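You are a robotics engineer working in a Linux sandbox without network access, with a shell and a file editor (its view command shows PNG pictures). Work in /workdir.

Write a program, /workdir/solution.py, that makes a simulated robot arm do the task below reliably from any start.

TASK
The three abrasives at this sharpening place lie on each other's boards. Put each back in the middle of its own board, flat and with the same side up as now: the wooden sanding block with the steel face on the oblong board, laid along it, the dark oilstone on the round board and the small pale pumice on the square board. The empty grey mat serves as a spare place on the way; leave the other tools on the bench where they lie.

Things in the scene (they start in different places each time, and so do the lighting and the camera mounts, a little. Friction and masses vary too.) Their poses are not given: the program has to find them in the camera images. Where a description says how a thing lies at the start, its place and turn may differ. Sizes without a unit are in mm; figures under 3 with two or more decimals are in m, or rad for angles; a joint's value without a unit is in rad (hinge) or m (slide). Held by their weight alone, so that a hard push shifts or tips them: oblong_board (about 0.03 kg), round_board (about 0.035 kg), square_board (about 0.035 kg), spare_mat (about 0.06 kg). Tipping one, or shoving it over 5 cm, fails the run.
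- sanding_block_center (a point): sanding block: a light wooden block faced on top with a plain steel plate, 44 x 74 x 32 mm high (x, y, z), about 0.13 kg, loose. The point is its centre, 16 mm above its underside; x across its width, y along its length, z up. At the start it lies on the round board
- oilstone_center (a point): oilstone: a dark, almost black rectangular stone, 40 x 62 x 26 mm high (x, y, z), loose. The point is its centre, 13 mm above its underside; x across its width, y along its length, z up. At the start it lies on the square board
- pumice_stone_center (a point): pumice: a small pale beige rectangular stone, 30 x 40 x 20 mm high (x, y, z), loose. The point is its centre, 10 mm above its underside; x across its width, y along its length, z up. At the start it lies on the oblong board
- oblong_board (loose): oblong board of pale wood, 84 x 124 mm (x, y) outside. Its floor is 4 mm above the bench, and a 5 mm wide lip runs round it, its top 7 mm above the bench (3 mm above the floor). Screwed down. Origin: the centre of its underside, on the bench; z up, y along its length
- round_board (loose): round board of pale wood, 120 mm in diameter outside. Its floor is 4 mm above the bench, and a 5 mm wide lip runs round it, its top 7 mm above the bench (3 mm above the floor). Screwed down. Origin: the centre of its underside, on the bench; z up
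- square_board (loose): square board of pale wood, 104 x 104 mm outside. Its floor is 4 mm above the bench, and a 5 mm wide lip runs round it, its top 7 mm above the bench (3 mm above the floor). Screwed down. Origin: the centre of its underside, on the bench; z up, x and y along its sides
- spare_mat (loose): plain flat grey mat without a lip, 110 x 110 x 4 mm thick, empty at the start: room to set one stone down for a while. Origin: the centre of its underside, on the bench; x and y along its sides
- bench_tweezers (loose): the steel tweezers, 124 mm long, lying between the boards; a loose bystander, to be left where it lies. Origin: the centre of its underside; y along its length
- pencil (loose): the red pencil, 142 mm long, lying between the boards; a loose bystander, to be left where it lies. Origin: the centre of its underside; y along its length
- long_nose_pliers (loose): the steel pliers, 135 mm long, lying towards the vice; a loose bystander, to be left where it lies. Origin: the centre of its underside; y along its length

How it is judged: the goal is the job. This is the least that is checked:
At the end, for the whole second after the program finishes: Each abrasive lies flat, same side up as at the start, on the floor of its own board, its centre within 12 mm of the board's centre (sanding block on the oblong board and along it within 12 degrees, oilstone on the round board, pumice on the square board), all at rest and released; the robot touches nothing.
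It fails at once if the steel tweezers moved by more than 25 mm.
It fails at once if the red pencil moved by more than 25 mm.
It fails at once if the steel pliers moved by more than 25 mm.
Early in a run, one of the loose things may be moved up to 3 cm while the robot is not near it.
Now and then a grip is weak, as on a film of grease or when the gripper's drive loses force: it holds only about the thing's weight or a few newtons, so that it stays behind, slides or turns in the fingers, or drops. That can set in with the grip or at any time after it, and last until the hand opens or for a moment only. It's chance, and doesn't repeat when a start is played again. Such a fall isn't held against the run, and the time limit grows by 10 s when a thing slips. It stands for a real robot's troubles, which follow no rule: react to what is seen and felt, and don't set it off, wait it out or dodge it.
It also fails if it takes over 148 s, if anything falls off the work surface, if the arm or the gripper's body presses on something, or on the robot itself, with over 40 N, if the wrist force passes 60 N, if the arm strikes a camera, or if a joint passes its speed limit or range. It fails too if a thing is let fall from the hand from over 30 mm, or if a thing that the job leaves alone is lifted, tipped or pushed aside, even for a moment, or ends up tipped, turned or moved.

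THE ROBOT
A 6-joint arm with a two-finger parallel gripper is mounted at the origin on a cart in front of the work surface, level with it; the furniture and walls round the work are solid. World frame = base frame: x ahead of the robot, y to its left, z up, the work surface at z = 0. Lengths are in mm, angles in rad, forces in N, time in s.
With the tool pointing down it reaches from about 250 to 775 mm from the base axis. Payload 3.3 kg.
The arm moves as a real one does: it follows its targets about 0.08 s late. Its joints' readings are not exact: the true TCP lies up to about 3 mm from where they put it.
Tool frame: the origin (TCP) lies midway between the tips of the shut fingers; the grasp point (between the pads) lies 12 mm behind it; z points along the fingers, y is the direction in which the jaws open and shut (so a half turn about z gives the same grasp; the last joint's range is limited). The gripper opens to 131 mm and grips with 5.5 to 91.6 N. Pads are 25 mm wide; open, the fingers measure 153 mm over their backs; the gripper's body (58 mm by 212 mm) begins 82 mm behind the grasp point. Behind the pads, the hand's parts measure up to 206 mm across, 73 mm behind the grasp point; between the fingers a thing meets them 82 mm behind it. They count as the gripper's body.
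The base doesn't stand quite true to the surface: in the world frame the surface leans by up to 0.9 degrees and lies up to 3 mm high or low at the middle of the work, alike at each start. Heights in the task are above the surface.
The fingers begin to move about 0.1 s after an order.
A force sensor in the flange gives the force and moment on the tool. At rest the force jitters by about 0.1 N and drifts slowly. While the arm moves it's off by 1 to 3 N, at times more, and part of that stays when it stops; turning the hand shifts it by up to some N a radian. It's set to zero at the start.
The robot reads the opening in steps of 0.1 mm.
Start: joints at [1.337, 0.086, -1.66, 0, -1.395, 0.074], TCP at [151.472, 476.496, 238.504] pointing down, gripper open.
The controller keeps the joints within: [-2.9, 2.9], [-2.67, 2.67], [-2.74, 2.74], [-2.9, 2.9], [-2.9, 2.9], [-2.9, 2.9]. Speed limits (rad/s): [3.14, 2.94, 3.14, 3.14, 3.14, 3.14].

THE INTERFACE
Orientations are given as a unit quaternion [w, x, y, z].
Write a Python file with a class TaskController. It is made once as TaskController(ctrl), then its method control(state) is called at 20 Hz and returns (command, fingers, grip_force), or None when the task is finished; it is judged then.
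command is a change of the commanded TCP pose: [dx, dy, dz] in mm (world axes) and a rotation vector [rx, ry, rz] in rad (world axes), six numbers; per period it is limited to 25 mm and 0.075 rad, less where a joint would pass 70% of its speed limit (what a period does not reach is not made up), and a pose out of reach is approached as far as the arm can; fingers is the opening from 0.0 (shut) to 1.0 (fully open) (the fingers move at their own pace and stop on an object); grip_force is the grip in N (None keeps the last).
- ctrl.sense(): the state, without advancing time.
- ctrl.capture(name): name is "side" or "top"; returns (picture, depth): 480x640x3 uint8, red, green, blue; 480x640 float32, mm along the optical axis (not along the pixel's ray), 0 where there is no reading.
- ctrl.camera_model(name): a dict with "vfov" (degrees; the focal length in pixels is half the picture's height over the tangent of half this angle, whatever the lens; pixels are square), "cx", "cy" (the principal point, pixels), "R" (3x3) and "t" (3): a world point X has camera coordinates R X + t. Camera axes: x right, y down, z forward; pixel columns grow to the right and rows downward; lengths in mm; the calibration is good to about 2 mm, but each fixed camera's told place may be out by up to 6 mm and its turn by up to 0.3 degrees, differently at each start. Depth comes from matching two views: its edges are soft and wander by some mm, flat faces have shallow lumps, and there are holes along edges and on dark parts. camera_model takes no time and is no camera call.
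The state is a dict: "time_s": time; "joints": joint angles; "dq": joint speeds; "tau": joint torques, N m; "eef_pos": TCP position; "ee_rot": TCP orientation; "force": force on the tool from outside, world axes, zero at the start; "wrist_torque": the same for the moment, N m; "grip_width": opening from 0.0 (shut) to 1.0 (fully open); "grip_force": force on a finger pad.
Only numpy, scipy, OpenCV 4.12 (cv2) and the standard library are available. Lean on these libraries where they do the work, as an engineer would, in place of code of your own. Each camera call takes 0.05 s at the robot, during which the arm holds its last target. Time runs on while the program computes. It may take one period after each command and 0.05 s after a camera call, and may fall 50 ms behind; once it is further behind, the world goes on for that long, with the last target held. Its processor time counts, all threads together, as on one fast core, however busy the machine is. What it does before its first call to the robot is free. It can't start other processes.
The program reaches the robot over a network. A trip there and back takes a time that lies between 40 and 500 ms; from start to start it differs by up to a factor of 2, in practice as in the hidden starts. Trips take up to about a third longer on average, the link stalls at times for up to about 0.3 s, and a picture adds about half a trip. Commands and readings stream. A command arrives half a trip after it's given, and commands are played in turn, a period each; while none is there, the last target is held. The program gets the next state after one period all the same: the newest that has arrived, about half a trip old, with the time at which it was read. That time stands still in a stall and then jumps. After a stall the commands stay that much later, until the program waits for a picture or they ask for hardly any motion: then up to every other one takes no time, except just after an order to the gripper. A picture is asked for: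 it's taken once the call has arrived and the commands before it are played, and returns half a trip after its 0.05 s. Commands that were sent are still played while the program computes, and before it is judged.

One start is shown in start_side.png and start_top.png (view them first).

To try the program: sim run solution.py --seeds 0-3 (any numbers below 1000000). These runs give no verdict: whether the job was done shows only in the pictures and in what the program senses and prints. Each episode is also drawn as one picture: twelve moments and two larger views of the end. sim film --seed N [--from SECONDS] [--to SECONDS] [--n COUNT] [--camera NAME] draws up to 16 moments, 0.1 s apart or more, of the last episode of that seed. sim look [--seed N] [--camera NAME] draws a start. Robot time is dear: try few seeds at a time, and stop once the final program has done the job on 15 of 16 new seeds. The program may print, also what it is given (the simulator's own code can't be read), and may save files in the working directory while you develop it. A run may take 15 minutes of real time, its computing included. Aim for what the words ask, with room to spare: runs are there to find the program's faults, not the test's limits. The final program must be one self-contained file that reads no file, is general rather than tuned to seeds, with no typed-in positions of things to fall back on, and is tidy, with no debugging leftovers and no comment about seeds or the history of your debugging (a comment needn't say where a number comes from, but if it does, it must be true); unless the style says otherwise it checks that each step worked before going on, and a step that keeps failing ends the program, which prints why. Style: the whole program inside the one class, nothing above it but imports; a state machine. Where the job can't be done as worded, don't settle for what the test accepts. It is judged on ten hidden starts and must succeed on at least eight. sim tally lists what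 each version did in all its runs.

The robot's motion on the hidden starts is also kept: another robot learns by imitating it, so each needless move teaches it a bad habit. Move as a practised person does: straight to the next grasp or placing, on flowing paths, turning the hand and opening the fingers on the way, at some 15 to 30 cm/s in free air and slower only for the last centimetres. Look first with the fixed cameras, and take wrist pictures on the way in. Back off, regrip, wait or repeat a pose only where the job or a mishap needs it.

View /workdir/start_side.png

View /workdir/start_top.png

```bash
cd /workdir; ls -la; sim --help; sim run --help; sim look --help; nproc; python3 -c "import matplotlib; print(1)"
```

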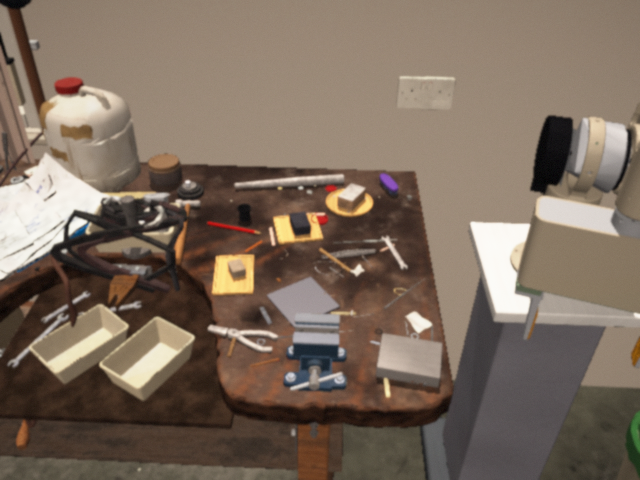

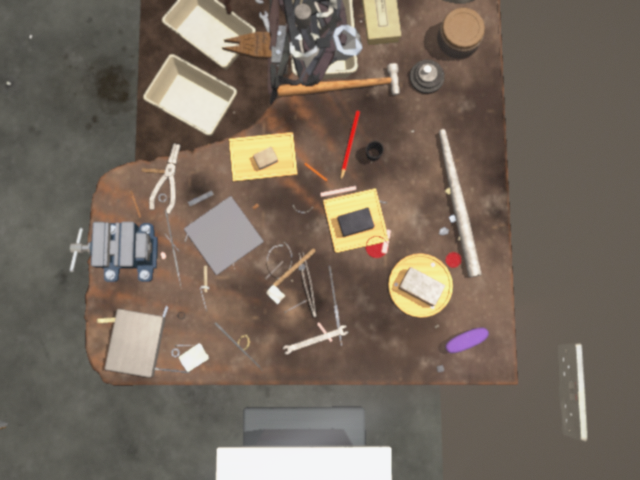

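```text
total 800
drwxr-xr-x  3 agent agent   4096 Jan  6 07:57 .
drwxr-xr-x 23 root  root    4096 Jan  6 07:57 ..
drwxr-xr-x  2 agent agent   4096 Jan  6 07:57 pics
-rw-r--r--  1 agent agent 435435 Jan  1  1970 start_side.png
-rw-r--r--  1 agent agent 367145 Jan  1  1970 start_top.png
usage: sim [-h] {run,look,film,tally} ...

positional arguments:
  {run,look,film,tally}

options:
  -h, --help            show this help message and exit
usage: sim run [-h] [--seeds SEEDS] [--film] program

positional arguments:
  program

options:
  -h, --help     show this help message and exit
  --seeds SEEDS
  --film
usage: sim look [-h] [--seed SEED] [--camera CAMERA]

options:
  -h, --help       show this help message and exit
  --seed SEED
  --camera CAMERA
4
Traceback (most recent call last):
  File "<string>", line 1, in <module>
    import matplotlib; print(1)
    ^^^^^^^^^^^^^^^^^
ModuleNotFoundError: No module named 'matplotlib'
```

```bash
cd /workdir; mkdir -p data; cat > probe.py <<'E'
import numpy as np, pickle, time, os
class TaskController:
    def __init__(s, ctrl): s.c=ctrl
    def control(s, st):
        d={'st':st}
        for n in ('top','side'):
            d[n]=[s.c.capture(n) for _ in range(2)]; d[n+'_m']=s.c.camera_model(n)
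            print(s.c.sense()['time_s'])
        print(st, d['top_m'], d['side_m'])
        k=len(os.listdir('data'))
        pickle.dump(d,open('data/p%d_%d.pkl'%(k,int(abs(d['top_m']['t'][0])*1000)),'wb'))
        return None
E
sim run probe.py --seeds 0-7; ls data pics
```

```text
seed 0: ran (2.83 s)
  peaks (forces smoothed over 0.04 s; joint_speed as a share of its limit): {'wrist_N': 0.03, 'joint_speed': 0.0}
  printed:
    0.6667
    1.3917
    {'time_s': 0.0, 'joints': array([ 1.33699499e+00,  8.64896720e-02, -1.66076847e+00,  1.23890171e-04,
           -1.39520105e+00,  7.39679439e-02]), 'dq': array([ 0.00181023, -0.00077854, -0.00253189, -0.00117786, -0.0030786 ,
            0.00043179]), 'tau': array([-3.17956088e-01, -2.85676781e+01,  1.91110090e+01, -1.03159978e+00,
            5.77936723e-03,  2.88160936e-03]), 'eef_pos': array([151.38216955, 476.292068  , 238.08612167]), 'ee_rot': array([ 2.34500510e-04,  8.07141225e-01,  5.90358240e-01, -3.69390484e-04]), 'force': array([0., 0., 0.]), 'wrist_torque': array([-6.27189659e-05, -8.82475888e-04,  5.33818842e-04]), 'grip_force': 0.0, 'grip_width': 0.9998932764140877} {'vfov': 36.95321224754983, 'cx': 309.4763133904374, 'cy': 247.44088720054896, 'R': array([[ 2.62086531e-03, -9.99996325e-01, -6.93804884e-04],
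           [-9.88693379e-01, -2.48721867e-03, -1.49930705e-01],
           [ 1.49928428e-01,  1.07890848e-03, -9.88696264e-01]]), 't': array([  20.68426756,  535.54030173, 1282.71573754])} {'vfov': 44.174080834113006, 'cx': 312.6166249516289, 'cy': 240.72478080703766, 'R': array([[-0.99992948, -0.01130774,  0.00362918],
           [-0.00966594,  0.59737937, -0.80190053],
           [ 0.00689969, -0.80187906, -0.59744654]]), 't': array([ 514.23221604,   48.12160802, 1349.2704233 ])}
seed 1: ran (3.17 s)
  peaks (forces smoothed over 0.04 s; joint_speed as a share of its limit): {'wrist_N': 0.03, 'joint_speed': 0.0}
  printed:
    0.8333
    1.7167
    {'time_s': 0.0, 'joints': array([ 1.33700995e+00,  8.65033807e-02, -1.66078933e+00,  1.09000677e-04,
           -1.39519682e+00,  7.40075098e-02]), 'dq': array([-8.08861475e-05,  5.54561943e-04, -2.12855155e-03, -1.53516753e-04,
            2.18378715e-03,  2.81794802e-03]), 'tau': array([-3.16430194e-01, -2.85769052e+01,  1.91144917e+01, -1.03055481e+00,
            1.35549842e-02,  6.61963271e-03]), 'eef_pos': array([151.37817008, 476.28541308, 238.07033565]), 'ee_rot': array([ 2.49928529e-04,  8.07147714e-01,  5.90349357e-01, -3.76181394e-04]), 'force': array([0., 0., 0.]), 'wrist_torque': array([0.0102284 , 0.00681854, 0.00385417]), 'grip_force': 0.0, 'grip_width': 0.9998932764140877} {'vfov': 36.95321224754983, 'cx': 309.4763133904374, 'cy': 247.44088720054896, 'R': array([[-0.0190976 , -0.99981665,  0.00139399],
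           [-0.99189862,  0.01877118, -0.12563745],
           [ 0.12558825, -0.00378207, -0.99207524]]), 't': array([  14.51178998,  502.77120409, 1291.09877896])} {'vfov': 44.174080834113006, 'cx': 312.6166249516289, 'cy': 240.72478080703766, 'R': array([[-0.99995847,  0.00495088,  0.00765153],
           [-0.00305675,  0.60874282, -0.79336173],
           [-0.00858565, -0.79335217, -0.6087024 ]]), 't': array([ 511.34458808,   40.82835034, 1375.59430912])}
seed 2: ran (2.71 s)
  peaks (forces smoothed over 0.04 s; joint_speed as a share of its limit): {'wrist_N': 0.03, 'joint_speed': 0.0}
  printed:
    0.6333
    1.2833
    {'time_s': 0.0, 'joints': array([ 1.33703009e+00,  8.65038927e-02, -1.66077971e+00,  1.22495255e-04,
           -1.39521310e+00,  7.40195105e-02]), 'dq': array([-0.00042191, -0.00115285,  0.00194576,  0.00094699,  0.00085869,
           -0.00157905]), 'tau': array([-3.17930810e-01, -2.85831078e+01,  1.91107341e+01, -1.03174006e+00,
            6.41784970e-03, -5.00164415e-03]), 'eef_pos': array([151.36369373, 476.28791787, 238.07388529]), 'ee_rot': array([ 2.47200602e-04,  8.07146009e-01,  5.90351685e-01, -3.83212552e-04]), 'force': array([0., 0., 0.]), 'wrist_torque': array([-0.00015702,  0.00148596,  0.00112055]), 'grip_force': 0.0, 'grip_width': 0.9998932764140877} {'vfov': 36.95321224754983, 'cx': 309.4763133904374, 'cy': 247.44088720054896, 'R': array([[-0.02922885, -0.99952322, -0.00995042],
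           [-0.98890436,  0.03036597, -0.14541691],
           [ 0.14564973,  0.00558965, -0.98932043]]), 't': array([  25.46417206,  519.51158069, 1311.25583063])} {'vfov': 44.174080834113006, 'cx': 312.6166249516289, 'cy': 240.72478080703766, 'R': array([[-0.9999615 , -0.0062086 , -0.00620015],
           [ 0.00109564,  0.61274229, -0.79028203],
           [ 0.00870564, -0.7902584 , -0.6127119 ]]), 't': array([ 540.1590417 ,   30.8656534 , 1359.63850871])}
seed 3: ran (3.13 s)
  peaks (forces smoothed over 0.04 s; joint_speed as a share of its limit): {'wrist_N': 0.03, 'joint_speed': 0.0}
  printed:
    0.775
    1.6917
    {'time_s': 0.0, 'joints': array([ 1.33701558e+00,  8.65012012e-02, -1.66079465e+00,  1.20795334e-04,
           -1.39517669e+00,  7.39996280e-02]), 'dq': array([-0.00087228,  0.00143886,  0.000506  ,  0.00149136, -0.00133859,
           -0.00093685]), 'tau': array([-3.23820140e-01, -2.85935286e+01,  1.91091488e+01, -1.02384578e+00,
            9.73830664e-03, -9.42079342e-04]), 'eef_pos': array([151.37264512, 476.29177682, 238.06835915]), 'ee_rot': array([ 2.39999007e-04,  8.07144340e-01,  5.90353976e-01, -3.73478498e-04]), 'force': array([0., 0., 0.]), 'wrist_torque': array([-0.00805225,  0.0012612 ,  0.00613843]), 'grip_force': 0.0, 'grip_width': 0.9998932764140877} {'vfov': 36.95321224754983, 'cx': 309.4763133904374, 'cy': 247.44088720054896, 'R': array([[-0.01246519, -0.99989605, -0.00724644],
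           [-0.99106534,  0.01331688, -0.13271079],
           [ 0.13279349,  0.00552743, -0.99112831]]), 't': array([  16.06874628,  517.1485793 , 1310.63294645])} {'vfov': 44.174080834113006, 'cx': 312.6166249516289, 'cy': 240.72478080703766, 'R': array([[-0.99824283, -0.047865  ,  0.03493128],
           [-0.05699941,  0.61451736, -0.78684146],
           [ 0.01619629, -0.78744991, -0.61616583]]), 't': array([ 524.89118473,   54.55250028, 1352.2873088 ])}
seed 4: ran (2.62 s)
  peaks (forces smoothed over 0.04 s; joint_speed as a share of its limit): {'wrist_N': 0.03, 'joint_speed': 0.0}
  printed:
    0.5417
    1.2167
    {'time_s': 0.0, 'joints': array([ 1.33701348e+00,  8.65040105e-02, -1.66078393e+00,  1.32789566e-04,
           -1.39519370e+00,  7.39986084e-02]), 'dq': array([ 0.00014383,  0.00072006, -0.00057114, -0.00126039, -0.00206055,
            0.00108231]), 'tau': array([-3.19157953e-01, -2.85885673e+01,  1.91091173e+01, -1.02894964e+00,
            1.25004259e-04, -3.78354272e-03]), 'eef_pos': array([151.36929077, 476.29092788, 238.07134754]), 'ee_rot': array([ 2.38455314e-04,  8.07145277e-01,  5.90352691e-01, -3.80773245e-04]), 'force': array([0., 0., 0.]), 'wrist_torque': array([ 0.00142841, -0.00267159,  0.01250175]), 'grip_force': 0.0, 'grip_width': 0.9998932764140877} {'vfov': 36.95321224754983, 'cx': 309.4763133904374, 'cy': 247.44088720054896, 'R': array([[-0.03256613, -0.99946876,  0.00127934],
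           [-0.98788919,  0.03199448, -0.15182655],
           [ 0.15170496, -0.00620825, -0.98840632]]), 't': array([  17.49061198,  538.13872037, 1273.66100033])} {'vfov': 44.174080834113006, 'cx': 312.6166249516289, 'cy': 240.72478080703766, 'R': array([[-0.99817922, -0.04810541,  0.03638852],
           [-0.05797339,  0.59857205, -0.79896845],
           [ 0.01665355, -0.79962327, -0.60027101]]), 't': array([ 531.06282477,   84.41926661, 1363.38922544])}
seed 5: ran (2.77 s)
  peaks (forces smoothed over 0.04 s; joint_speed as a share of its limit): {'wrist_N': 0.03, 'joint_speed': 0.0}
  printed:
    0.7417
    1.375
    {'time_s': 0.0, 'joints': array([ 1.33701671e+00,  8.64881494e-02, -1.66078782e+00,  9.79839736e-05,
           -1.39519086e+00,  7.39798128e-02]), 'dq': array([ 1.18581717e-03,  2.95863921e-03, -1.12652932e-03, -2.48052435e-03,
            4.44884395e-05,  3.88794845e-04]), 'tau': array([-3.18461940e-01, -2.86014638e+01,  1.91020694e+01, -1.02570645e+00,
           -1.76356079e-03,  3.34293491e-03]), 'eef_pos': array([151.37942768, 476.28891344, 238.07917189]), 'ee_rot': array([ 2.46693577e-04,  8.07136980e-01,  5.90364042e-01, -3.64026797e-04]), 'force': array([0., 0., 0.]), 'wrist_torque': array([-0.01203157, -0.00423164, -0.00102646]), 'grip_force': 0.0, 'grip_width': 0.9998932764140877} {'vfov': 36.95321224754983, 'cx': 309.4763133904374, 'cy': 247.44088720054896, 'R': array([[-0.01967654, -0.9998049 , -0.0017314 ],
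           [-0.98736492,  0.019704  , -0.15723315],
           [ 0.15723659, -0.00138428, -0.98755999]]), 't': array([  16.81599038,  525.24344941, 1304.55523641])} {'vfov': 44.174080834113006, 'cx': 312.6166249516289, 'cy': 240.72478080703766, 'R': array([[-0.99982222,  0.01856079, -0.00332122],
           [ 0.01405662,  0.61630147, -0.78738485],
           [-0.01256761, -0.78729155, -0.61645281]]), 't': array([ 517.18838478,   13.50228113, 1361.26539553])}
seed 6: ran (2.83 s)
  peaks (forces smoothed over 0.04 s; joint_speed as a share of its limit): {'wrist_N': 0.03, 'joint_speed': 0.0}
  printed:
    0.6083
    1.4167
    {'time_s': 0.0, 'joints': array([ 1.33699365e+00,  8.64856925e-02, -1.66078836e+00,  1.14378029e-04,
           -1.39521807e+00,  7.40169286e-02]), 'dq': array([-0.00103566,  0.00243027,  0.00040818, -0.00147632, -0.00167446,
            0.00128633]), 'tau': array([-3.21346003e-01, -2.85893100e+01,  1.91102685e+01, -1.02235554e+00,
            1.31520560e-02,  3.21344668e-03]), 'eef_pos': array([151.38267928, 476.27723732, 238.07934033]), 'ee_rot': array([ 2.48751741e-04,  8.07155583e-01,  5.90338597e-01, -3.78884882e-04]), 'force': array([0., 0., 0.]), 'wrist_torque': array([ 0.00148814, -0.00805172,  0.00555196]), 'grip_force': 0.0, 'grip_width': 0.9998932764140877} {'vfov': 36.95321224754983, 'cx': 309.4763133904374, 'cy': 247.44088720054896, 'R': array([[ 0.02362421, -0.99971135, -0.00437184],
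           [-0.98956939, -0.02276248, -0.14224732],
           [ 0.14210674,  0.00768672, -0.98982149]]), 't': array([ -12.05472038,  513.13028271, 1312.09283707])} {'vfov': 44.174080834113006, 'cx': 312.6166249516289, 'cy': 240.72478080703766, 'R': array([[-0.99972036, -0.02008354,  0.01248429],
           [-0.02228989,  0.62399667, -0.78110903],
           [ 0.00789728, -0.78116887, -0.62426983]]), 't': array([ 518.73937902,   30.93457262, 1360.49305578])}
seed 7: ran (2.71 s)
  peaks (forces smoothed over 0.04 s; joint_speed as a share of its limit): {'wrist_N': 0.03, 'joint_speed': 0.0}
  printed:
    0.6333
    1.275
    {'time_s': 0.0, 'joints': array([ 1.33699913e+00,  8.65045207e-02, -1.66079155e+00,  9.22395640e-05,
           -1.39519358e+00,  7.39846569e-02]), 'dq': array([-0.00064779,  0.00017579,  0.00035121,  0.00020658,  0.00146925,
           -0.00114898]), 'tau': array([-3.19340664e-01, -2.85813766e+01,  1.91045652e+01, -1.01564498e+00,
            1.02619001e-03, -9.71860708e-03]), 'eef_pos': array([151.38897901, 476.28270893, 238.06956676]), 'ee_rot': array([ 2.56242360e-04,  8.07143297e-01,  5.90355398e-01, -3.70880991e-04]), 'force': array([0., 0., 0.]), 'wrist_torque': array([ 0.00948835, -0.00330724, -0.00876063]), 'grip_force': 0.0, 'grip_width': 0.9998932764140877} {'vfov': 36.95321224754983, 'cx': 309.4763133904374, 'cy': 247.44088720054896, 'R': array([[-0.01529106, -0.99963096,  0.02245284],
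           [-0.99098542,  0.01216213, -0.1334166 ],
           [ 0.13309429, -0.02429052, -0.99080567]]), 't': array([  -6.05096322,  513.70195862, 1283.8744282 ])} {'vfov': 44.174080834113006, 'cx': 312.6166249516289, 'cy': 240.72478080703766, 'R': array([[-0.9988393 , -0.03653459,  0.03138899],
           [-0.04704254,  0.59995728, -0.79864777],
           [ 0.01034622, -0.7991974 , -0.60097959]]), 't': array([ 518.20495789,   68.36832191, 1328.96586543])}
8 run
data:
p0_25464.pkl
p1_20684.pkl
p2_14511.pkl
p3_16068.pkl
p4_12054.pkl
p5_17490.pkl
p6_16815.pkl
p7_6050.pkl

pics:
```

```bash
cd /workdir; cat > view.py <<'E'
import numpy as np,cv2,pickle,glob
def cloud(d,m):
    f=240/np.tan(np.radians(m['vfov'])/2); v,u=np.mgrid[:480,:640]
    P=np.dstack([(u-m['cx'])/f*d,(v-m['cy'])/f*d,d]); return (P-m['t'])@m['R']
if __name__=='__main__':
  A=[];B=[]
  for f in sorted(glob.glob('data/p*.pkl')):
    d=pickle.load(open(f,'rb')); im,de=d['top'][0]
    A.append(cv2.resize(im[70:390,130:530,::-1],None,fx=1.25,fy=1.25,interpolation=cv2.INTER_CUBIC))
  cv2.imwrite('a.png',np.vstack([np.hstack(A[:4]),np.hstack(A[4:])]))
  d=pickle.load(open(sorted(glob.glob('data/p*.pkl'))[1],'rb'))
  rows=[]
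  for n,sl in (('top',np.s_[110:340,170:490]),('side',np.s_[140:370,150:470])):
    im,de=d[n][0]; z=cloud(de,d[n+'_m'])[...,2]
    c=cv2.applyColorMap(np.clip((z+8)*5,0,255).astype('u1'),cv2.COLORMAP_TURBO); c[de==0]=0
    rows.append(np.hstack([cv2.resize(x[sl],None,fx=3,fy=3,interpolation=cv2.INTER_NEAREST) for x in (im[...,::-1],c)]))
    print(np.std((de-d[n][1][1])[(de>0)&(d[n][1][1]>0)]), np.median(abs(de-d[n][1][1])))
  cv2.imwrite('b.png',np.vstack(rows))
E
python3 view.py
```

View /workdir/a.png

View /workdir/b.png

```text
8.167289 3.9648438
6.477452 3.3948975
```

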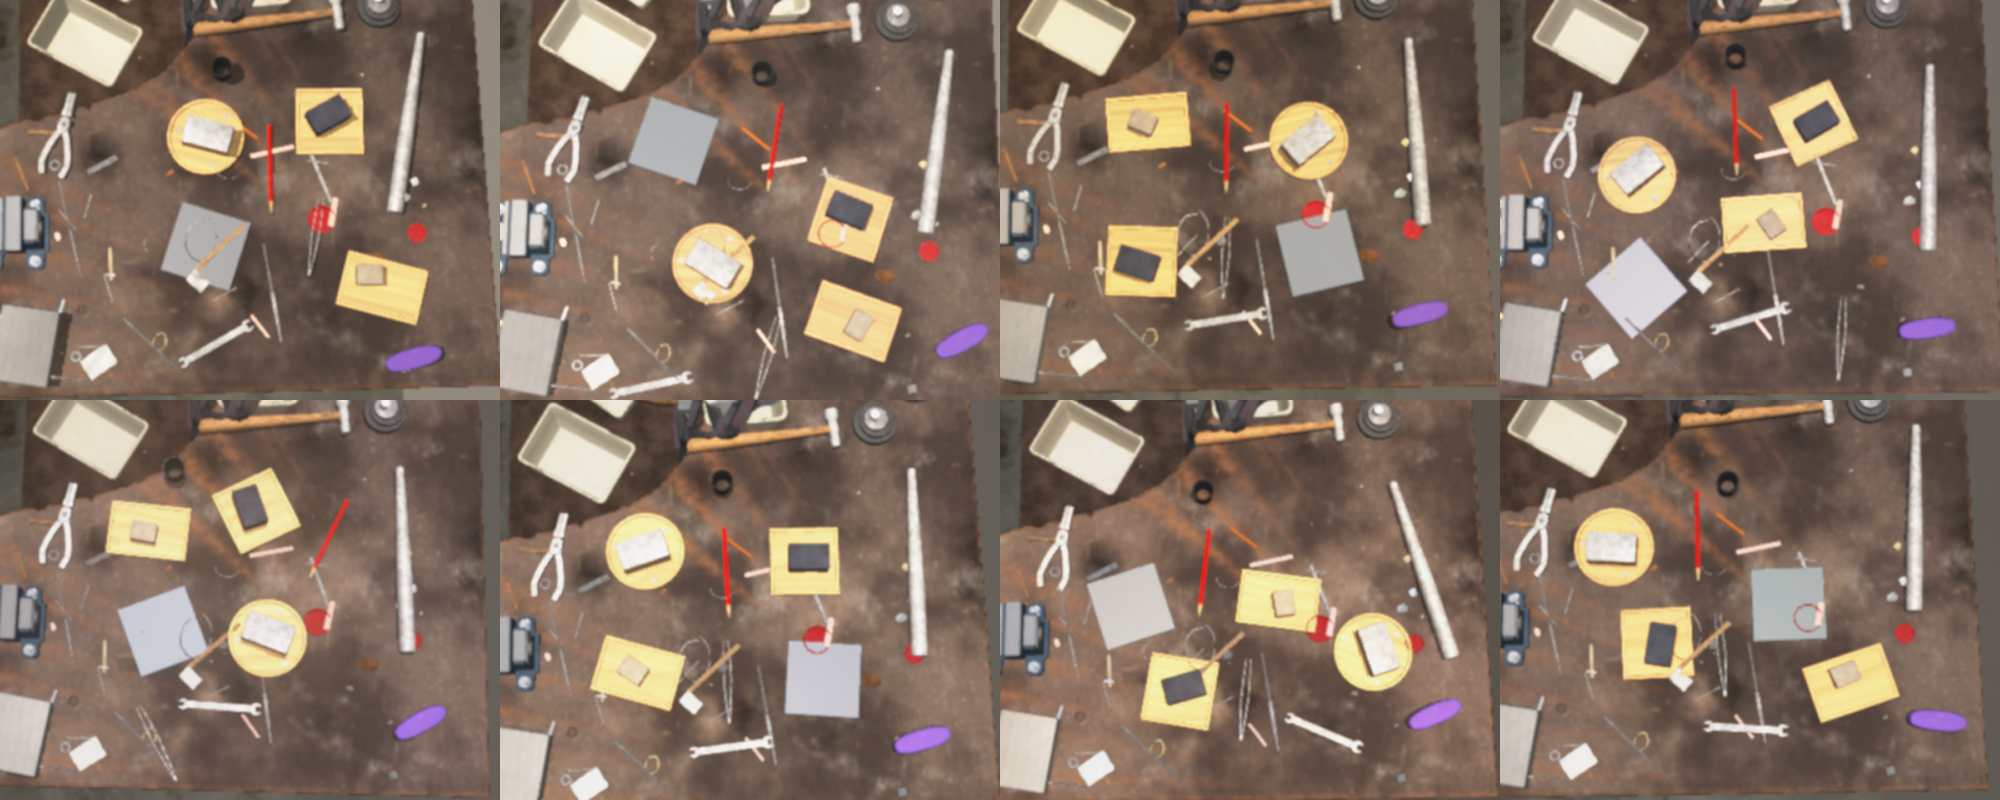

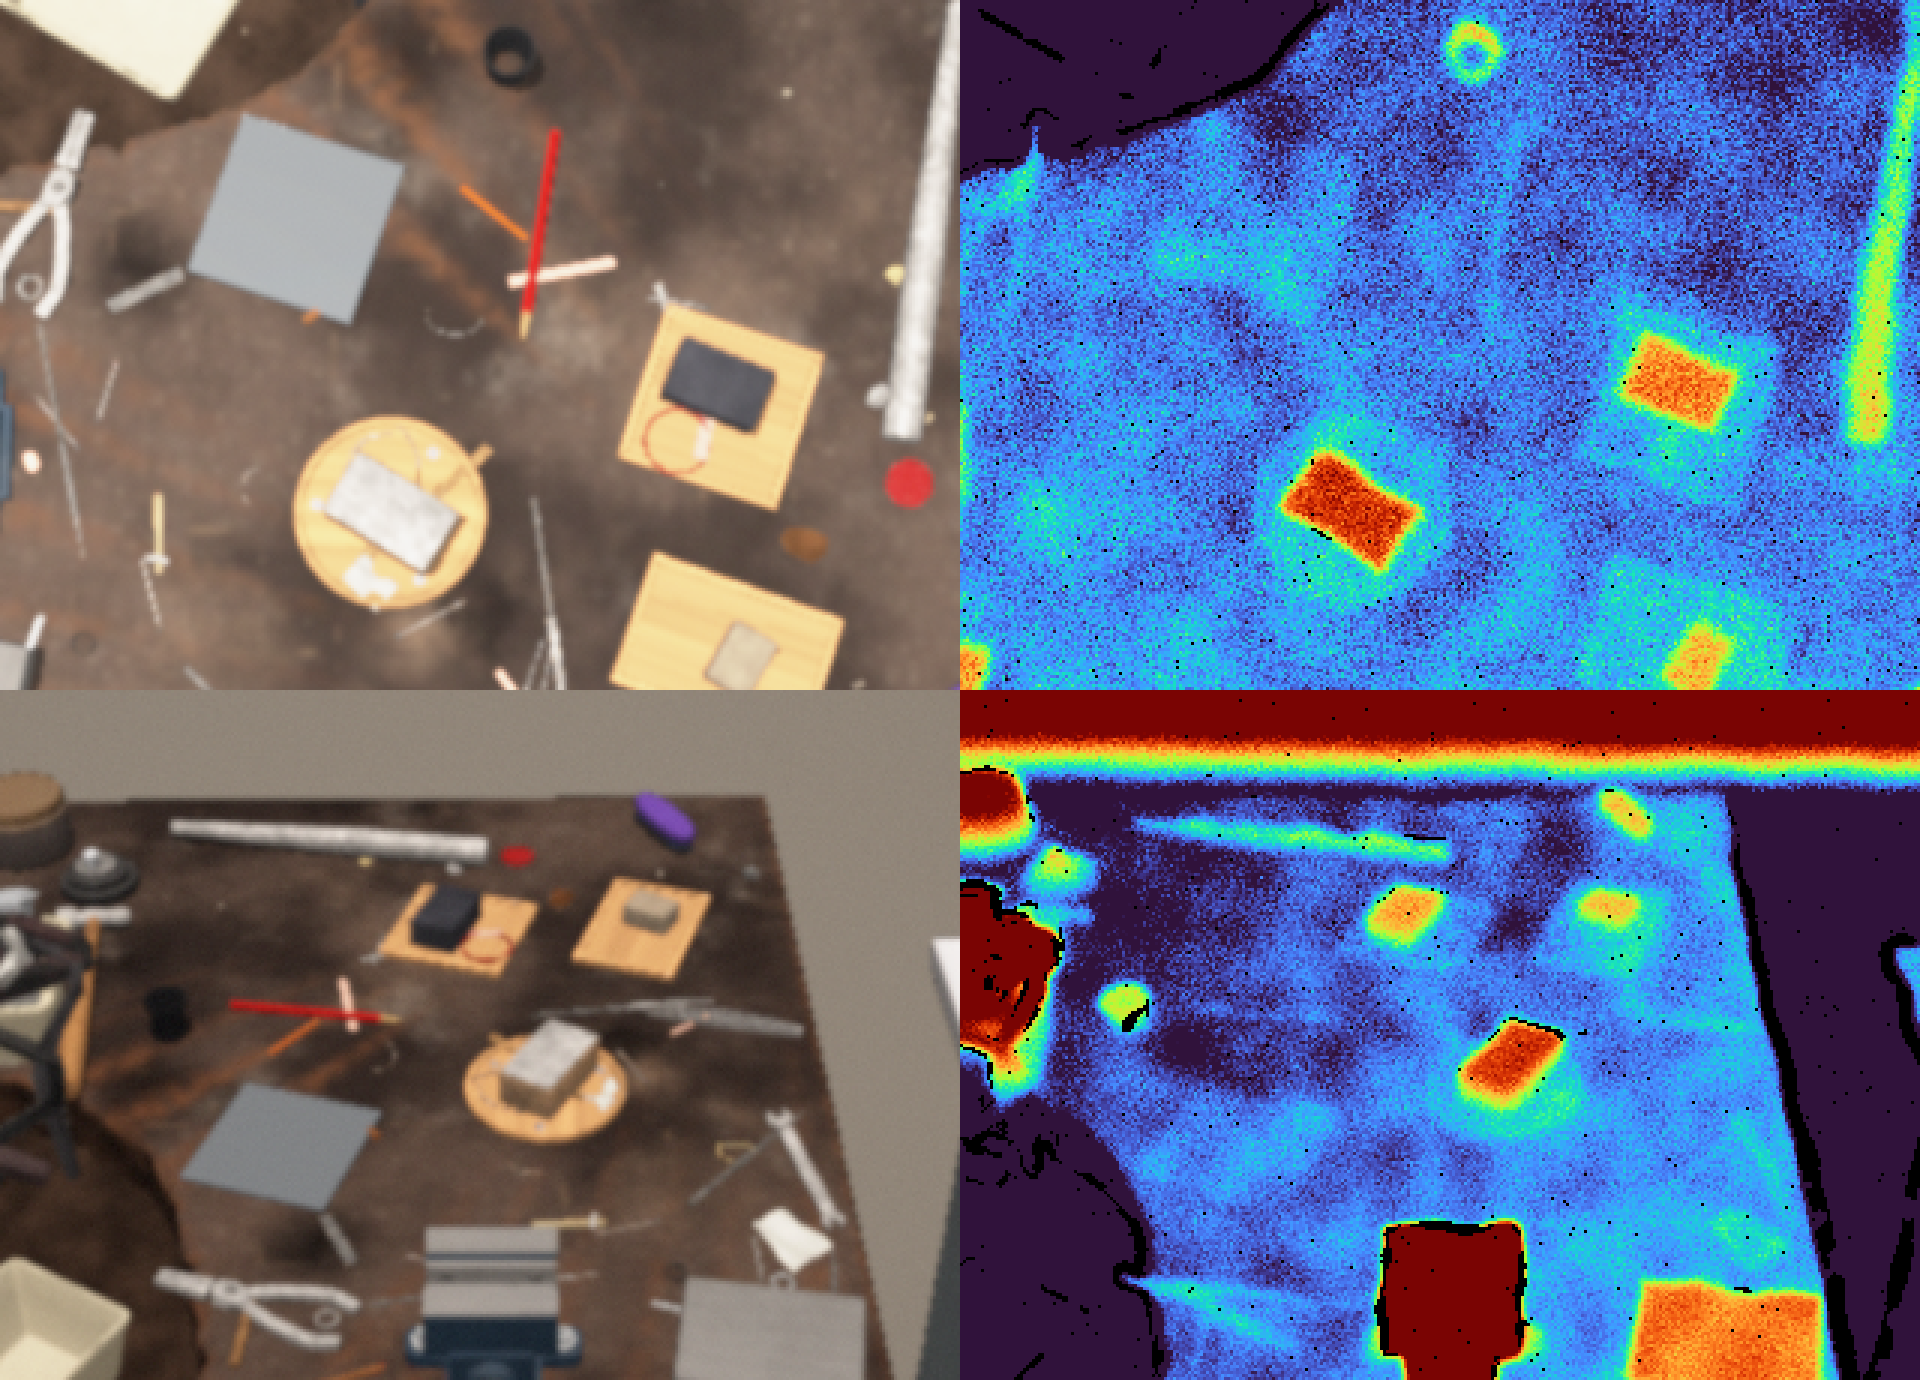

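```bash
cd /workdir; cat > an.py <<'E'
import numpy as np,cv2,pickle,glob
from view import cloud
np.set_printoptions(precision=2,suppress=True)
xs=np.arange(900,150,-1.);ys=np.arange(500,-500,-1.)
X,Y=np.meshgrid(xs,ys,indexing='ij')
ref={};H=[]
for f in sorted(glob.glob('data/p*.pkl')):
    d=pickle.load(open(f,'rb'));out=[]
    for n in('top','side'):
        m=d[n+'_m'];im,de=d[n][0];P=cloud(de,m)
        Q=P[(de>0)&(P[...,0]>280)&(P[...,0]<680)&(abs(P[...,1])<280)&(abs(P[...,2])<20)]
        A=np.c_[np.ones(len(Q)),(Q[:,0]-480)/100,Q[:,1]/100];k=np.ones(len(Q),bool)
        for i in range(5):
            c=np.linalg.lstsq(A[k],Q[k,2],rcond=None)[0];k=abs(A@c-Q[:,2])<7
        W=np.dstack([X,Y,c[0]+c[1]*(X-480)/100+c[2]*Y/100])@m['R'].T+m['t'];F=240/np.tan(np.radians(m['vfov'])/2)
        u=(W[...,0]/W[...,2]*F+m['cx']).astype('f4');v=(W[...,1]/W[...,2]*F+m['cy']).astype('f4')
        o=cv2.remap(im,u,v,cv2.INTER_CUBIC)
        g=cv2.cvtColor(o,cv2.COLOR_RGB2GRAY).astype('f4')
        if not ref: ref=[g]; cv2.imwrite('c.png',o[...,::-1])
        sh=[]
        for sl in (np.s_[480:640,230:380],):
            r=cv2.matchTemplate(g[sl[0].start-25:sl[0].stop+25,sl[1].start-25:sl[1].stop+25],ref[0][sl],cv2.TM_CCOEFF_NORMED)
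            sh+= [25-np.array(np.unravel_index(r.argmax(),r.shape)),round(float(r.max()),2)]
        out+=[n,c,*sh]
        if n=='top':
            h=np.full((150,200),-20.);q=P[de>0];i=((900-q[:,0])/5).astype(int);j=((500-q[:,1])/5).astype(int);k=(i>=0)&(i<150)&(j>=0)&(j<200)
            np.maximum.at(h,(i[k],j[k]),q[k,2]);H.append(h)
    print(*out, -d['top_m']['R'].T@d['top_m']['t'])
h=np.median(H,0)
c=cv2.resize(cv2.applyColorMap(np.clip(h*1.7,0,255).astype('u1'),cv2.COLORMAP_TURBO),None,fx=5,fy=5,interpolation=0)
for i in range(5,150,10):
  for j in range(5,200,10): cv2.putText(c,'%d'%h[i-5:i+5,j-5:j+5].max(),(j*5-15,i*5),0,.4,(255,255,255))
cv2.imwrite('c.png',np.hstack([cv2.imread('c.png'),c]))
E
python3 an.py
```

View /workdir/c.png

```text
top [ 9.33 -1.11  0.23] [0 0] 1.0 side [-3.37 -0.58  0.73] [ 6 -5] 0.56 [ 323.51    2.35 1373.05]
top [ 1.55 -1.33  0.22] [-1  0] 0.86 side [ 0.39 -1.54  0.62] [-6 -3] 0.56 [ 337.12   20.63 1348.52]
top [-0.21 -1.1   0.73] [-10   6] 0.84 side [ 2.72 -1.22  0.24] [ -7 -13] 0.53 [ 336.83    9.95 1344.01]
top [ 8.81 -1.58  0.1 ] [-6 -7] 0.59 side [ 7.51 -0.77  0.29] [ -6 -11] 0.53 [ 338.68    1.94 1367.75]
top [ 3.86 -1.1   0.05] [-5 -3] 0.93 side [ 1.   -0.41  0.16] [ -6 -10] 0.59 [ 321.61  -10.46 1371.68]
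top [ 2.51 -1.49  0.27] [-9  0] 0.93 side [-0.16 -1.26  0.69] [ -4 -12] 0.61 [ 338.97    8.17 1340.58]
top [-1.99 -1.57  0.38] [-5  0] 0.84 side [ 2.42 -1.29  0.81] [ -6 -10] 0.49 [ 313.81    8.27 1370.94]
top [ 5.59 -0.95  0.46] [-4 -2] 0.94 side [ 8.78 -1.45  0.45] [-4 -4] 0.57 [ 338.1    18.89 1340.74]
```

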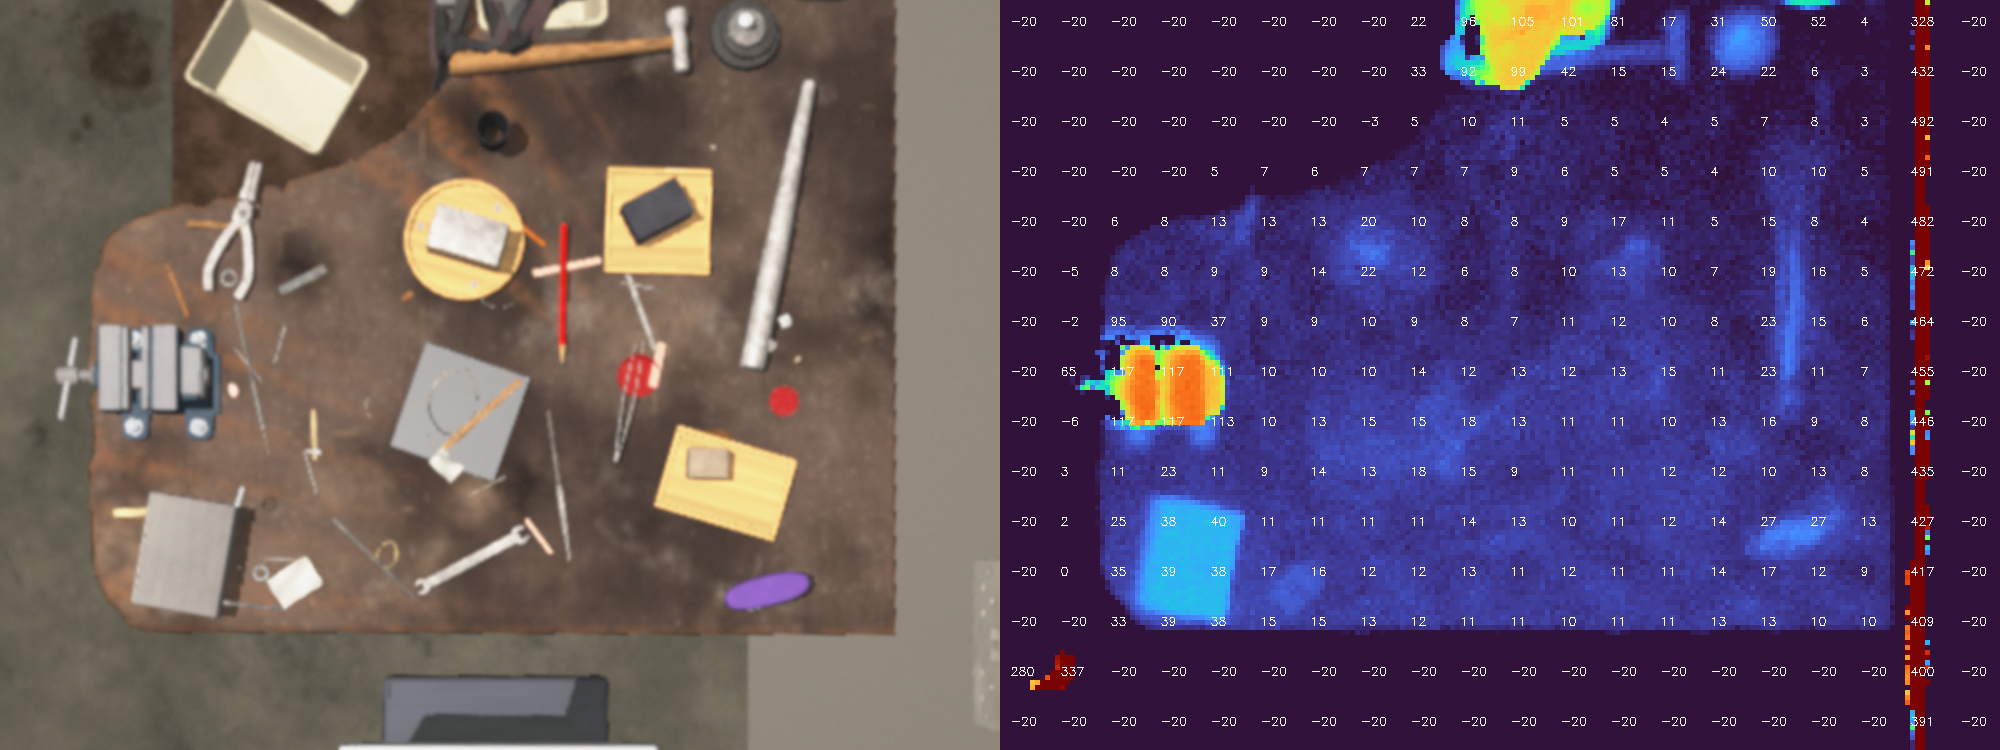

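```bash
cd /workdir; mkdir -p d2; cat > probe2.py <<'E'
import numpy as np, pickle, os
class TaskController:
    def __init__(s, ctrl): s.c=ctrl; s.g=s.run()
    def control(s, st):
        s.st=st
        return next(s.g,None)
    def run(s):
        fr=[];m={n:s.c.camera_model(n) for n in('top','side')};log=[]
        def cap(n):
            p=s.c.capture(n); fr.append((n,s.c.sense(),p))
        cap('top');cap('side')
        for i in range(14):
            for k in range(6): yield np.zeros(6),1.,15
            cap('top')
        goal=np.array([520,100,130.]);d=goal-s.st['eef_pos']
        u=np.linspace(0,1,51);u=np.diff(u**3*(10-15*u+6*u*u))
        for a in u:
            yield np.r_[d*a,0,0,-1.0*a],1.,15
        for k in range(12): yield np.zeros(6),1.,15
        print(s.st['eef_pos'],s.st['force'],s.st['joints'])
        for k in range(25):
            yield np.zeros(6),0.3,15
            log.append((round(s.st['time_s'],2),round(s.st['grip_width']*131,1)))
        print(log)
        cap('top');cap('side')
        pickle.dump((m,fr),open('d2/q%d.pkl'%abs(m['top']['t'][0]*1000),'wb'))
E
sim run probe2.py --seeds 8-13 | sed 's/np.float64//g'; cat > v2.py <<'E'
import pickle,glob,numpy as np,cv2
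R=[]
for f in sorted(glob.glob('d2/*')):
    m,fr=pickle.load(open(f,'rb'));T=[x for x in fr[:-2] if x[0]=='top']
    print(f,[(round(b[1]['time_s'],1),int((abs(cv2.blur(a[2][0],(3,3))*1.-cv2.blur(b[2][0],(3,3))).max(2)>25).sum())) for a,b in zip(T,T[1:])])
    R.append(np.hstack([fr[-2][2][0],fr[-1][2][0],cv2.absdiff(T[0][2][0],T[-1][2][0])])[...,::-1])
cv2.imwrite('a.png',np.vstack(R[:3]))
E
python3 v2.py
```

View /workdir/a.png

```text
seed 8: ran (17.73 s)
  peaks (forces smoothed over 0.04 s; joint_speed as a share of its limit): {'wrist_N': 1.15, 'joint_speed': 0.29}
  printed:
    [519.96315881 100.4411838  130.76426434] [-1.6991765   3.54691125 -0.10352411] [ 2.60595744e-01  2.36713311e-01 -1.72690246e+00  1.18765757e-04
     -1.17744947e+00 -2.81725002e-03]
    [(14.23, 131.0), (14.31, 131.0), (14.35, 131.0), (14.4, 131.0), (14.44, 131.0), (14.49, 131.0), (14.54, 131.0), (14.6, 131.0), (14.66, 124.6), (14.71, 114.8), (14.75, 105.7), (14.75, 105.7), (14.85, 82.7), (14.89, 73.0), (14.95, 59.4), (15.0, 47.9), (15.05, 42.3), (15.11, 40.1), (15.14, 39.8), (15.19, 39.5), (15.24, 39.4), (15.31, 39.3), (15.36, 39.3), (15.41, 39.3), (15.46, 39.3)]
seed 9: ran (16.98 s)
  peaks (forces smoothed over 0.04 s; joint_speed as a share of its limit): {'wrist_N': 4.57, 'joint_speed': 0.29}
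  printed:
    [519.94437151 100.45596709 130.78856588] [-1.78644779 -1.54428196 -0.14652417] [ 2.60651982e-01  2.36652077e-01 -1.72692439e+00  8.58643368e-05
     -1.17749118e+00 -2.81005801e-03]
    [(13.57, 131.0), (13.62, 131.0), (13.62, 131.0), (13.71, 131.0), (13.78, 131.0), (13.86, 131.0), (13.9, 131.0), (13.94, 130.1), (14.01, 119.9), (14.06, 109.3), (14.11, 98.1), (14.14, 90.5), (14.2, 76.9), (14.25, 65.2), (14.31, 51.6), (14.36, 43.7), (14.4, 41.1), (14.45, 39.9), (14.49, 39.5), (14.54, 39.4), (14.6, 39.4), (14.65, 39.3), (14.71, 39.3), (14.73, 39.3), (14.78, 39.3)]
seed 10: ran (19.07 s)
  peaks (forces smoothed over 0.04 s; joint_speed as a share of its limit): {'wrist_N': 2.39, 'joint_speed': 0.29}
  printed:
    [519.80279352 100.43416332 130.6578288 ] [ 0.34999666  1.39850099 -0.08869598] [ 2.60664192e-01  2.36706234e-01 -1.72715547e+00  1.13745556e-04
     -1.17752573e+00 -2.84102642e-03]
    [(15.49, 131.0), (15.54, 131.0), (15.59, 131.0), (15.64, 131.0), (15.68, 131.0), (15.72, 131.0), (15.77, 131.0), (15.79, 131.0), (15.84, 131.0), (15.93, 118.3), (15.98, 107.6), (16.02, 98.1), (16.07, 86.6), (16.1, 80.8), (16.13, 73.0), (16.23, 49.6), (16.28, 42.9), (16.33, 40.5), (16.38, 39.8), (16.43, 39.5), (16.48, 39.4), (16.54, 39.3), (16.59, 39.3), (16.62, 39.3), (16.68, 39.3)]
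seed 11: ran (17.43 s)
  peaks (forces smoothed over 0.04 s; joint_speed as a share of its limit): {'wrist_N': 1.39, 'joint_speed': 0.29}
  printed:
    [519.9005861  100.49821027 130.59985184] [-1.42872173  0.75480324 -0.00313811] [ 2.60727978e-01  2.37054031e-01 -1.72686629e+00  1.23028846e-04
     -1.17750451e+00 -2.82433050e-03]
    [(13.91, 131.0), (13.96, 131.0), (13.99, 131.0), (14.05, 131.0), (14.1, 131.0), (14.17, 131.0), (14.22, 131.0), (14.23, 131.0), (14.28, 127.2), (14.36, 113.0), (14.41, 101.9), (14.45, 92.4), (14.5, 80.8), (14.56, 67.2), (14.61, 55.5), (14.66, 45.4), (14.71, 41.4), (14.76, 40.0), (14.81, 39.5), (14.85, 39.4), (14.89, 39.4), (14.96, 39.3), (15.01, 39.3), (15.06, 39.3), (15.1, 39.3)]
seed 12: ran (16.26 s, 0.05 s of it while the program computed)
  peaks (forces smoothed over 0.04 s; joint_speed as a share of its limit): {'wrist_N': 0.81, 'joint_speed': 0.29}
  printed:
    [520.00489327 100.4557789  130.64065504] [-0.41794366  1.59962302  0.23151751] [ 2.60606608e-01  2.37130699e-01 -1.72668118e+00  1.11332397e-04
     -1.17748291e+00 -2.82621635e-03]
    [(12.88, 131.0), (12.97, 131.0), (13.04, 131.0), (13.08, 131.0), (13.1, 131.0), (13.16, 131.0), (13.23, 129.4), (13.28, 121.5), (13.33, 111.2), (13.38, 101.9), (13.43, 90.5), (13.49, 74.9), (13.53, 65.2), (13.57, 57.4), (13.62, 46.6), (13.69, 40.8), (13.72, 40.0), (13.76, 39.6), (13.83, 39.4), (13.89, 39.4), (13.93, 39.3), (13.99, 39.3), (14.03, 39.3), (14.08, 39.3), (14.13, 39.3)]
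seed 13: ran (16.85 s)
  peaks (forces smoothed over 0.04 s; joint_speed as a share of its limit): {'wrist_N': 1.56, 'joint_speed': 0.29}
  printed:
    [519.94443127 100.44063806 130.77550888] [1.29099939 1.59750247 0.2216647 ] [ 2.60615616e-01  2.36668912e-01 -1.72693249e+00  9.94924525e-05
     -1.17747829e+00 -2.83936798e-03]
    [(13.45, 131.0), (13.47, 131.0), (13.5, 131.0), (13.51, 131.0), (13.51, 131.0), (13.51, 131.0), (13.74, 130.1), (13.79, 123.1), (13.84, 113.0), (13.9, 100.0), (13.94, 90.5), (14.0, 76.9), (14.05, 65.2), (14.1, 53.5), (14.13, 46.6), (14.2, 41.1), (14.23, 40.1), (14.29, 39.5), (14.34, 39.4), (14.39, 39.4), (14.43, 39.3), (14.49, 39.3), (14.54, 39.3), (14.59, 39.3), (14.62, 39.3)]
seed 8 drawn, picture: /workdir/pics/film_14_8.png
seed 9 drawn, picture: /workdir/pics/film_14_9.png
seed 10 drawn, picture: /workdir/pics/film_14_10.png
seed 11 drawn, picture: /workdir/pics/film_14_11.png
seed 12 drawn, picture: /workdir/pics/film_14_12.png
seed 13 drawn, picture: /workdir/pics/film_14_13.png
6 run
d2/q13724.pkl [(1.5, 0), (2.2, 0), (3.0, 0), (3.7, 0), (4.4, 0), (5.2, 0), (5.9, 0), (6.7, 0), (7.4, 0), (8.2, 0), (8.9, 0), (9.6, 0), (10.4, 0), (11.0, 0)]
d2/q20597.pkl [(1.4, 0), (2.1, 0), (2.8, 0), (3.5, 0), (4.1, 0), (4.8, 0), (5.5, 0), (6.2, 0), (6.9, 0), (7.6, 0), (8.3, 0), (9.1, 0), (9.8, 0), (10.4, 0)]
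d2/q27502.pkl [(1.3, 0), (2.0, 0), (2.7, 0), (3.4, 0), (4.1, 0), (4.8, 0), (5.5, 0), (6.1, 0), (6.8, 0), (7.5, 0), (8.2, 0), (8.9, 0), (9.6, 0), (10.3, 0)]
d2/q3975.pkl [(1.7, 0), (2.5, 0), (3.3, 0), (4.1, 0), (4.8, 0), (5.8, 0), (6.6, 0), (7.4, 0), (8.2, 0), (9.0, 0), (9.8, 0), (10.6, 0), (11.5, 0), (12.3, 0)]
d2/q6669.pkl [(1.4, 0), (2.1, 0), (2.9, 0), (3.5, 0), (4.3, 0), (5.0, 0), (5.7, 0), (6.4, 0), (7.2, 0), (7.9, 0), (8.6, 0), (9.3, 0), (10.0, 0), (10.7, 0)]
d2/q9027.pkl [(1.2, 0), (1.9, 0), (2.5, 0), (3.2, 0), (3.8, 0), (4.5, 0), (5.2, 0), (5.8, 0), (6.5, 0), (7.2, 0), (7.8, 0), (8.5, 0), (9.2, 0), (9.8, 0)]
```

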